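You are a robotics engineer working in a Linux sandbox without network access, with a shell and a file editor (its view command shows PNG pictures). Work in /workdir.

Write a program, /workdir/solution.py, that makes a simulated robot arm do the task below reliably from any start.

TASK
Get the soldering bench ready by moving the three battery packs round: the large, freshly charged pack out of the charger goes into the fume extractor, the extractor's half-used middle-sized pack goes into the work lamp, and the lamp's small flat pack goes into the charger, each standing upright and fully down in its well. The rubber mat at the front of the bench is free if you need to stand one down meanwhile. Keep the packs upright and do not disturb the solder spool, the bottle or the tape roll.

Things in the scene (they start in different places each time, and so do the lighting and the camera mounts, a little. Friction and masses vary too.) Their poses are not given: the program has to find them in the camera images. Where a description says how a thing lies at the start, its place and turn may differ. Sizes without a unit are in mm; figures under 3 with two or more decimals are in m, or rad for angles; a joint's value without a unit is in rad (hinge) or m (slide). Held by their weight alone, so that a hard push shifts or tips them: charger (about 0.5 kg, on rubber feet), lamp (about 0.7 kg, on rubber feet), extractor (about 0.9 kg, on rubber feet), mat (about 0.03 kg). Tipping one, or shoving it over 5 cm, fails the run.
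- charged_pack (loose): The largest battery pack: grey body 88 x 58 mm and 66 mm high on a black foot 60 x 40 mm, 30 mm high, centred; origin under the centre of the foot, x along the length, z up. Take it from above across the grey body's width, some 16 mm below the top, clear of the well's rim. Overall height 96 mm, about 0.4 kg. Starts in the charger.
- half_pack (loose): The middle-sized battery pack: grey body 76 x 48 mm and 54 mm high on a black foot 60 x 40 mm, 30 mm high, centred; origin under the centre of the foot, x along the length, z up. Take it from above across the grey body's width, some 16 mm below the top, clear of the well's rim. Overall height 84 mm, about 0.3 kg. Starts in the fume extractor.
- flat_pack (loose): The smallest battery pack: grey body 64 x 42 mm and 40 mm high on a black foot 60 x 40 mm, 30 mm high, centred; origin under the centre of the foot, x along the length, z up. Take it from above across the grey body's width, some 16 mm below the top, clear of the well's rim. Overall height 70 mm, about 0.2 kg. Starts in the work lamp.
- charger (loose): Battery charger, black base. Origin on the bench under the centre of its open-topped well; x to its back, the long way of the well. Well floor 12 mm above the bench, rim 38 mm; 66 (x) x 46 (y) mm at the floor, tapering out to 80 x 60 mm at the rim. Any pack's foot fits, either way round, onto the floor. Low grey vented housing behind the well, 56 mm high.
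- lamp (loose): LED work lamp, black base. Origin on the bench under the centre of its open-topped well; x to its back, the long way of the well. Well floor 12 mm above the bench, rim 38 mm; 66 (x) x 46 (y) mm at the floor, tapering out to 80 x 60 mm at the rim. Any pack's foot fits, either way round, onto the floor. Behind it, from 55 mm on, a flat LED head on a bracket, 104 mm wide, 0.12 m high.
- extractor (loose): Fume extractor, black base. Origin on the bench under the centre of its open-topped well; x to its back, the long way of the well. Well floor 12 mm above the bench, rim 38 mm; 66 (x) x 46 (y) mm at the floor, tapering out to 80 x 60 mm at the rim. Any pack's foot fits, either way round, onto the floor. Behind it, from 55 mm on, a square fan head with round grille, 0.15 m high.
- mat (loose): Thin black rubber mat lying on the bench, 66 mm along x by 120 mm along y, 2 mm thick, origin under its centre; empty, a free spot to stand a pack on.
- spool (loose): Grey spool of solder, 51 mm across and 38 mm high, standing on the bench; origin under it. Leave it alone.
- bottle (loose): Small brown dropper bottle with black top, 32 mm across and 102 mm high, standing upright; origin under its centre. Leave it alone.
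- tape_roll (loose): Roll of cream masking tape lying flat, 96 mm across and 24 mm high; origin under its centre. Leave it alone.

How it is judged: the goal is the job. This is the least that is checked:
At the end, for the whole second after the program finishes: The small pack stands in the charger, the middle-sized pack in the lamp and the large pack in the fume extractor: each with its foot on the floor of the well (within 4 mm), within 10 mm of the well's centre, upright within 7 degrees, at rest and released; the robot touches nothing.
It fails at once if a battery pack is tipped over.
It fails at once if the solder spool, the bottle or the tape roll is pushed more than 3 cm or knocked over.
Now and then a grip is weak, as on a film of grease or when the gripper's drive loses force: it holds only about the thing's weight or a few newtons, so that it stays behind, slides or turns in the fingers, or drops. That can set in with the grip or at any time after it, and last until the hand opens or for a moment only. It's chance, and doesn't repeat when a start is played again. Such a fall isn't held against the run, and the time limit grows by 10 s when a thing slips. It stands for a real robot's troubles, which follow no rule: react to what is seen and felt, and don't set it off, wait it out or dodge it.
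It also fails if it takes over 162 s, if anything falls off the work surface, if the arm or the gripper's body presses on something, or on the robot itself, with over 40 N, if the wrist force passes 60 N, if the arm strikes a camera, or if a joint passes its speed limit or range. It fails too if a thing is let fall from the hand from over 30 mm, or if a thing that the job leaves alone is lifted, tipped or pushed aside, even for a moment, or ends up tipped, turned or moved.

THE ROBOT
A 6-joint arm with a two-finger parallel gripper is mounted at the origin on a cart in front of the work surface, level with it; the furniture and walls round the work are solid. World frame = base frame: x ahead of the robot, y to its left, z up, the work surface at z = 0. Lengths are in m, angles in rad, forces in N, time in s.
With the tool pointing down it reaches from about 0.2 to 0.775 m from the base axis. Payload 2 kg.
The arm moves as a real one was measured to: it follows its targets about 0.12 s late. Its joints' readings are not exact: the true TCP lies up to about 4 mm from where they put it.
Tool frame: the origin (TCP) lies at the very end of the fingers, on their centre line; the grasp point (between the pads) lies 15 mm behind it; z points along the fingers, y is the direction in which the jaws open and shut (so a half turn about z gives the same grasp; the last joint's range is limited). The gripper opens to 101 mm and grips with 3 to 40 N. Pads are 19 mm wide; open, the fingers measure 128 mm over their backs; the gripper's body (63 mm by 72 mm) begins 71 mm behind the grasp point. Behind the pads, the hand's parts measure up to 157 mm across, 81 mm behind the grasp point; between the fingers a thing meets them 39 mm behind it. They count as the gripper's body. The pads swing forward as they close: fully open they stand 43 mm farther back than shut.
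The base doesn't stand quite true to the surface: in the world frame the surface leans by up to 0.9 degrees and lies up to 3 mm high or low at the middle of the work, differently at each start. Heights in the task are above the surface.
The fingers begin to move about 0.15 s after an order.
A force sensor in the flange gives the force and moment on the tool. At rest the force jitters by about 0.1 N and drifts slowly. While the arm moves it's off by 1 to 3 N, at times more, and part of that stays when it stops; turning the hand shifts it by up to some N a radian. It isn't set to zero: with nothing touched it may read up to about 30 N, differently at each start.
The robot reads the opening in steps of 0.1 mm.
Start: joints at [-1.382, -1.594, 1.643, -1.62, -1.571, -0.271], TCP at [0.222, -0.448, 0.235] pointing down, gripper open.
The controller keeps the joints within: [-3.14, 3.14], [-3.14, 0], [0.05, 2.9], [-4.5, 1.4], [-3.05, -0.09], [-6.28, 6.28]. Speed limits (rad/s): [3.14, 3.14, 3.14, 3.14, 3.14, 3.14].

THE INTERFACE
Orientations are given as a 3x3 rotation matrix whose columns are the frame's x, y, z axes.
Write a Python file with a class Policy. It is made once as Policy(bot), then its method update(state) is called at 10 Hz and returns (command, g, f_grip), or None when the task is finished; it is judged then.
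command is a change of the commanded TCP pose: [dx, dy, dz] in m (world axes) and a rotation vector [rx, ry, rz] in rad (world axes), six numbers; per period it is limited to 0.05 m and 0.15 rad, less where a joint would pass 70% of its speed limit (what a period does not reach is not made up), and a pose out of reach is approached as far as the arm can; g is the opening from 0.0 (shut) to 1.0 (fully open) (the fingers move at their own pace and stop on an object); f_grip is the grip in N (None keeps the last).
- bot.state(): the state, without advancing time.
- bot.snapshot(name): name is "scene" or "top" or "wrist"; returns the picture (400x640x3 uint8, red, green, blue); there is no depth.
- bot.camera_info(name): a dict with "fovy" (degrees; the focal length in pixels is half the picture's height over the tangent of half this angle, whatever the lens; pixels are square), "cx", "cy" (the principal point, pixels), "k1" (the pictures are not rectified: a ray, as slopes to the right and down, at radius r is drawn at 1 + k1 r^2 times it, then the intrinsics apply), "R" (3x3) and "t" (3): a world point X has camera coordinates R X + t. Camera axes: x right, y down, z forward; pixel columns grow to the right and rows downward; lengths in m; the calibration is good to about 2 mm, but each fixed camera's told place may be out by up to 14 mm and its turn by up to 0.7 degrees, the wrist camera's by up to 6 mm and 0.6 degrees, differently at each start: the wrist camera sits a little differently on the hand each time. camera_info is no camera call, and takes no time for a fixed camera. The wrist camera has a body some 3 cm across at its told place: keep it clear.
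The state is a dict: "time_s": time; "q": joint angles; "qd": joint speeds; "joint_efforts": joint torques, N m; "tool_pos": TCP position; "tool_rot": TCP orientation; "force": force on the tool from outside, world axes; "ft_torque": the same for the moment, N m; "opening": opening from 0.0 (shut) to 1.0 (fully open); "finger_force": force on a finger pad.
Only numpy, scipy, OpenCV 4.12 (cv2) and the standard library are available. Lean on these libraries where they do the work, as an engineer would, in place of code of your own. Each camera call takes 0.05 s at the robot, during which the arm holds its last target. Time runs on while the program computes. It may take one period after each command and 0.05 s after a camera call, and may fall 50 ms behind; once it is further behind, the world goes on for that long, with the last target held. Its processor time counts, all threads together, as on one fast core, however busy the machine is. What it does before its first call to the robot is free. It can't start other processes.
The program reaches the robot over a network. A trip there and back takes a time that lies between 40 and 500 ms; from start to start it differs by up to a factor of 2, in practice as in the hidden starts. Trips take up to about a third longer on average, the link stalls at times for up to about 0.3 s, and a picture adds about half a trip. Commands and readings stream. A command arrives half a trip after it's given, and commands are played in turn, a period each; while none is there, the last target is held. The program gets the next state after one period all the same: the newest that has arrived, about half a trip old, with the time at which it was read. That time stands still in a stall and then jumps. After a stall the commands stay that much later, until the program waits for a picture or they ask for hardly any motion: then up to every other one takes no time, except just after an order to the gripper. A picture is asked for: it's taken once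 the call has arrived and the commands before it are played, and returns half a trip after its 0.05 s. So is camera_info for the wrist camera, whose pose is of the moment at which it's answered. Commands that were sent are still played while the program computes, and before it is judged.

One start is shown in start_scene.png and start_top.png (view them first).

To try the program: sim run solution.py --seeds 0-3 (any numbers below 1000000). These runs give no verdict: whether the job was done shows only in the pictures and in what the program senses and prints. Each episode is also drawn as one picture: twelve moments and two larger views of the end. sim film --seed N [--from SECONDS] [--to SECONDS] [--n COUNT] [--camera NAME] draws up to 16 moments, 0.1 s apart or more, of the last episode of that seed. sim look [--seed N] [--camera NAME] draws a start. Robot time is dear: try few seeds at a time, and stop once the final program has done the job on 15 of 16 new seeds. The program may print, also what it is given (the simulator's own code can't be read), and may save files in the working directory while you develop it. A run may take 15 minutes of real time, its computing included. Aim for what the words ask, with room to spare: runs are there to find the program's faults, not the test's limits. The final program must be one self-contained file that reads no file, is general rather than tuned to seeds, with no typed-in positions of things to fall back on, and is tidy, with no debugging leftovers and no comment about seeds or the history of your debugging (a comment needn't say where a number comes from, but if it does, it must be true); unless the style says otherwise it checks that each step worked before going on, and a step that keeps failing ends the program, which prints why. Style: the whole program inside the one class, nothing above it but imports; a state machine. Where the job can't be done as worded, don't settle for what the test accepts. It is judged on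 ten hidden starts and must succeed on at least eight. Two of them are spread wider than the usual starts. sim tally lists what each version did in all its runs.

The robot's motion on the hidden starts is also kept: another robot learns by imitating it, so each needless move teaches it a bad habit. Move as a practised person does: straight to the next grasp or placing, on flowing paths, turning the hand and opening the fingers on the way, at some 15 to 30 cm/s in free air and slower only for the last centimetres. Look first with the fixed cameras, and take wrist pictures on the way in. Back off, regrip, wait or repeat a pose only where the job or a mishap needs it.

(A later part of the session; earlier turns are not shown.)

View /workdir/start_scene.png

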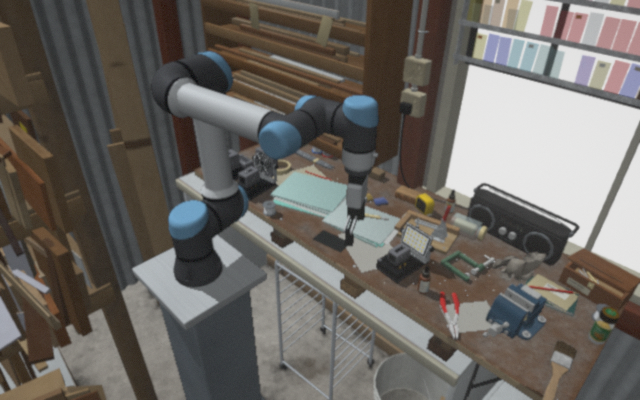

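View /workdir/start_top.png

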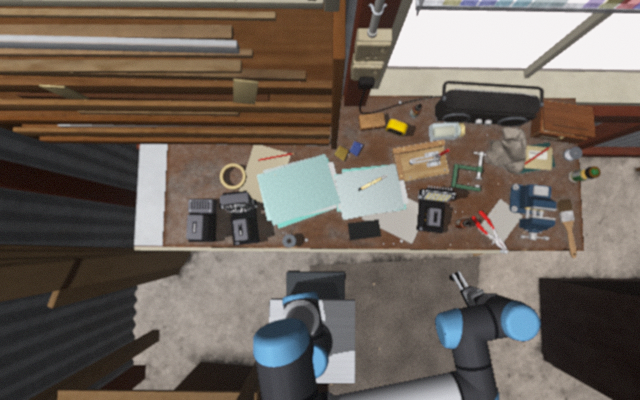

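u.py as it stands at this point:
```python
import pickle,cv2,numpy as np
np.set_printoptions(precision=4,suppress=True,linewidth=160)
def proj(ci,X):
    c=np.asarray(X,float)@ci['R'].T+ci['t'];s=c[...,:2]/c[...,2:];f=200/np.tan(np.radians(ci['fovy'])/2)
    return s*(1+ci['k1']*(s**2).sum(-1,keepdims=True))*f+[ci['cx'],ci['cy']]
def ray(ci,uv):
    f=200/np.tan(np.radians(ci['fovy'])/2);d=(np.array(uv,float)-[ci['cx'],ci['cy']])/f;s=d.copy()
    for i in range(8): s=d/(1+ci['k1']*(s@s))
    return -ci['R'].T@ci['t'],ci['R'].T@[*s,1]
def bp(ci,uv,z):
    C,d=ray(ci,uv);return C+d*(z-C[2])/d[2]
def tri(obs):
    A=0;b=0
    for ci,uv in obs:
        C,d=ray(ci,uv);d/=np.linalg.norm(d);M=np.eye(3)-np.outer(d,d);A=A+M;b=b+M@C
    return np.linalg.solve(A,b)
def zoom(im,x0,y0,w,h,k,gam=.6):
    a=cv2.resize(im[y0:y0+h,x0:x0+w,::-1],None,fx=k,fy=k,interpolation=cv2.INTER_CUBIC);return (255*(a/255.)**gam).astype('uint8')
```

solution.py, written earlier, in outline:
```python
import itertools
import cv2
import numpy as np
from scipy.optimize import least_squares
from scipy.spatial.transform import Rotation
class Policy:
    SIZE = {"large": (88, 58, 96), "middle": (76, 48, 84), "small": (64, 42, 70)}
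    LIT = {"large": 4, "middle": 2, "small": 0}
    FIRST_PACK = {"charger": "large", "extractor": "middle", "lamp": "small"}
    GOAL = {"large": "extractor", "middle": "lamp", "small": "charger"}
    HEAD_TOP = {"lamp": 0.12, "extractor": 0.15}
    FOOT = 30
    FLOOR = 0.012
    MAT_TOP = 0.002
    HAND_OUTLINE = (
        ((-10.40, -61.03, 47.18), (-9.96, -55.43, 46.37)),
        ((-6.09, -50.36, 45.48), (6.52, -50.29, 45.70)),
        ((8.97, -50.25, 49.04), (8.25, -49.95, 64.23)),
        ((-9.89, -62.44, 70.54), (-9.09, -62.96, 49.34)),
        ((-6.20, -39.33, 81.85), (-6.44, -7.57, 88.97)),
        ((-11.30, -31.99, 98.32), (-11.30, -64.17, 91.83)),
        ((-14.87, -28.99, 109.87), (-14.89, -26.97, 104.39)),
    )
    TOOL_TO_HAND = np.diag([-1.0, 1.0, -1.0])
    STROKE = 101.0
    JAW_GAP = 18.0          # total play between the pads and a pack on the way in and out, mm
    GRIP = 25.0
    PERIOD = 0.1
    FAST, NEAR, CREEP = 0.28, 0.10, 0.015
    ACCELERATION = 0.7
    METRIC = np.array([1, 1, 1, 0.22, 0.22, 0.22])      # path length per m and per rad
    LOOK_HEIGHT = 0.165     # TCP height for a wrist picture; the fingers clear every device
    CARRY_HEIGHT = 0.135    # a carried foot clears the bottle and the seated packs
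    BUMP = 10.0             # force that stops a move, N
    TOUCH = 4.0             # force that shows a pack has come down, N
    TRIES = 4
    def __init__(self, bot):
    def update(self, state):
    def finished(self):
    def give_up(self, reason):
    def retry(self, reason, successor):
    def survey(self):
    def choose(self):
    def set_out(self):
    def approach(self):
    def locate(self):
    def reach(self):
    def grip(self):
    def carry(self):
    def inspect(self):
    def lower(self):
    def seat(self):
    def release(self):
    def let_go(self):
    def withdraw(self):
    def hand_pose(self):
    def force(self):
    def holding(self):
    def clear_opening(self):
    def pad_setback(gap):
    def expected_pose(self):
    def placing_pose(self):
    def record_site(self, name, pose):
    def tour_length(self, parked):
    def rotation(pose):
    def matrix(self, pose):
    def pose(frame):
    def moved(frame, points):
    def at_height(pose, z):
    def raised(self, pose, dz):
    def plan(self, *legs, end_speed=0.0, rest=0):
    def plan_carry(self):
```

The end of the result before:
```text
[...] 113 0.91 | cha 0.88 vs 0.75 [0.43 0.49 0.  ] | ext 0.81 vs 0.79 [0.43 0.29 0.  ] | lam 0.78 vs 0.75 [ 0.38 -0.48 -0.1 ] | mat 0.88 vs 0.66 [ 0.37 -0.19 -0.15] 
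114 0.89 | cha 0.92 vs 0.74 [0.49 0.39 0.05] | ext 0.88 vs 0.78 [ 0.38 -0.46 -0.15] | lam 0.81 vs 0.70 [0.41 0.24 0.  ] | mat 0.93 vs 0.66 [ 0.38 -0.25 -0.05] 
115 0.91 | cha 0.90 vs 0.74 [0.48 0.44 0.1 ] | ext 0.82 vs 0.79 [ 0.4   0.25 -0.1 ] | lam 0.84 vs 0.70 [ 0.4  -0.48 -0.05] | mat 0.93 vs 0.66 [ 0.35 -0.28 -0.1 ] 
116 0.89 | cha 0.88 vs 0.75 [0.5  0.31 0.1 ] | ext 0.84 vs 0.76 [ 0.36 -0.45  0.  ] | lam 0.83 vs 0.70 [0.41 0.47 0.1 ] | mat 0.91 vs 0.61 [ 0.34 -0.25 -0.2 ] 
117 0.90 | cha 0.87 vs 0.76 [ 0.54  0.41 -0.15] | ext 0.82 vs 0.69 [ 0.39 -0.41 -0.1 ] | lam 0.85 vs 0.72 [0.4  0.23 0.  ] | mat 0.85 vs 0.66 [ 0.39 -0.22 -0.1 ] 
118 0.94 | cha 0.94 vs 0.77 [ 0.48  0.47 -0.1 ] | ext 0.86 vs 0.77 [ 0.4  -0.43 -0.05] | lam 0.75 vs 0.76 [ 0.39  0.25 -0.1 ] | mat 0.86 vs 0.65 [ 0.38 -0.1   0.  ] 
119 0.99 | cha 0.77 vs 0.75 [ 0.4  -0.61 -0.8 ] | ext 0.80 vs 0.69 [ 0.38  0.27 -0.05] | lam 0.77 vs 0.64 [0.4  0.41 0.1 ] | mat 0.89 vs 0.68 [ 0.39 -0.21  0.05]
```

```bash
cd /workdir; python3 -c "
from u import *
ims=[cv2.resize(cv2.imread(f'd/top_{s}.png')[140:270,100:580],None,fx=2,fy=2,interpolation=cv2.INTER_CUBIC) for s in (2,20,74,90,119,94,12,108,111,102)]
cv2.imwrite('/tmp/z0.png',np.vstack([np.hstack(ims[i:i+2]) for i in range(0,10,2)]))
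from solution import Policy
P,L=pickle.load(open('d/p1.pkl','rb'));ci=P[0]['ci'];p=object.__new__(Policy);cam=p.camera(ci);rows=[]
for s in (1,5,9,16):
  im=cv2.imread(f'd/top_{s}.png');S=p.find_sites(im[...,::-1],ci);r=[]
  for n in list(S)[:3]:
    pose=p.at_height(S[n],0);c=p.project(cam,pose[:3]).astype(int)-[30,45];a=cv2.resize(im[c[1]:c[1]+70,c[0]:c[0]+60],None,fx=5,fy=5,interpolation=cv2.INTER_CUBIC);b=a*0
    for q,sh in p.appearance(n): cv2.fillConvexPoly(b,((p.project(cam,p.moved(p.matrix(pose),np.array(q)/1e3))-c+.5)*5).astype('i'),(sh,)*3)
    r+=[a,cv2.GaussianBlur(b,(0,0),4)]
  rows.append(np.hstack(r))
cv2.imwrite('/tmp/z1.png',np.vstack(rows))
"
```

View /tmp/z0.png

View /tmp/z1.png

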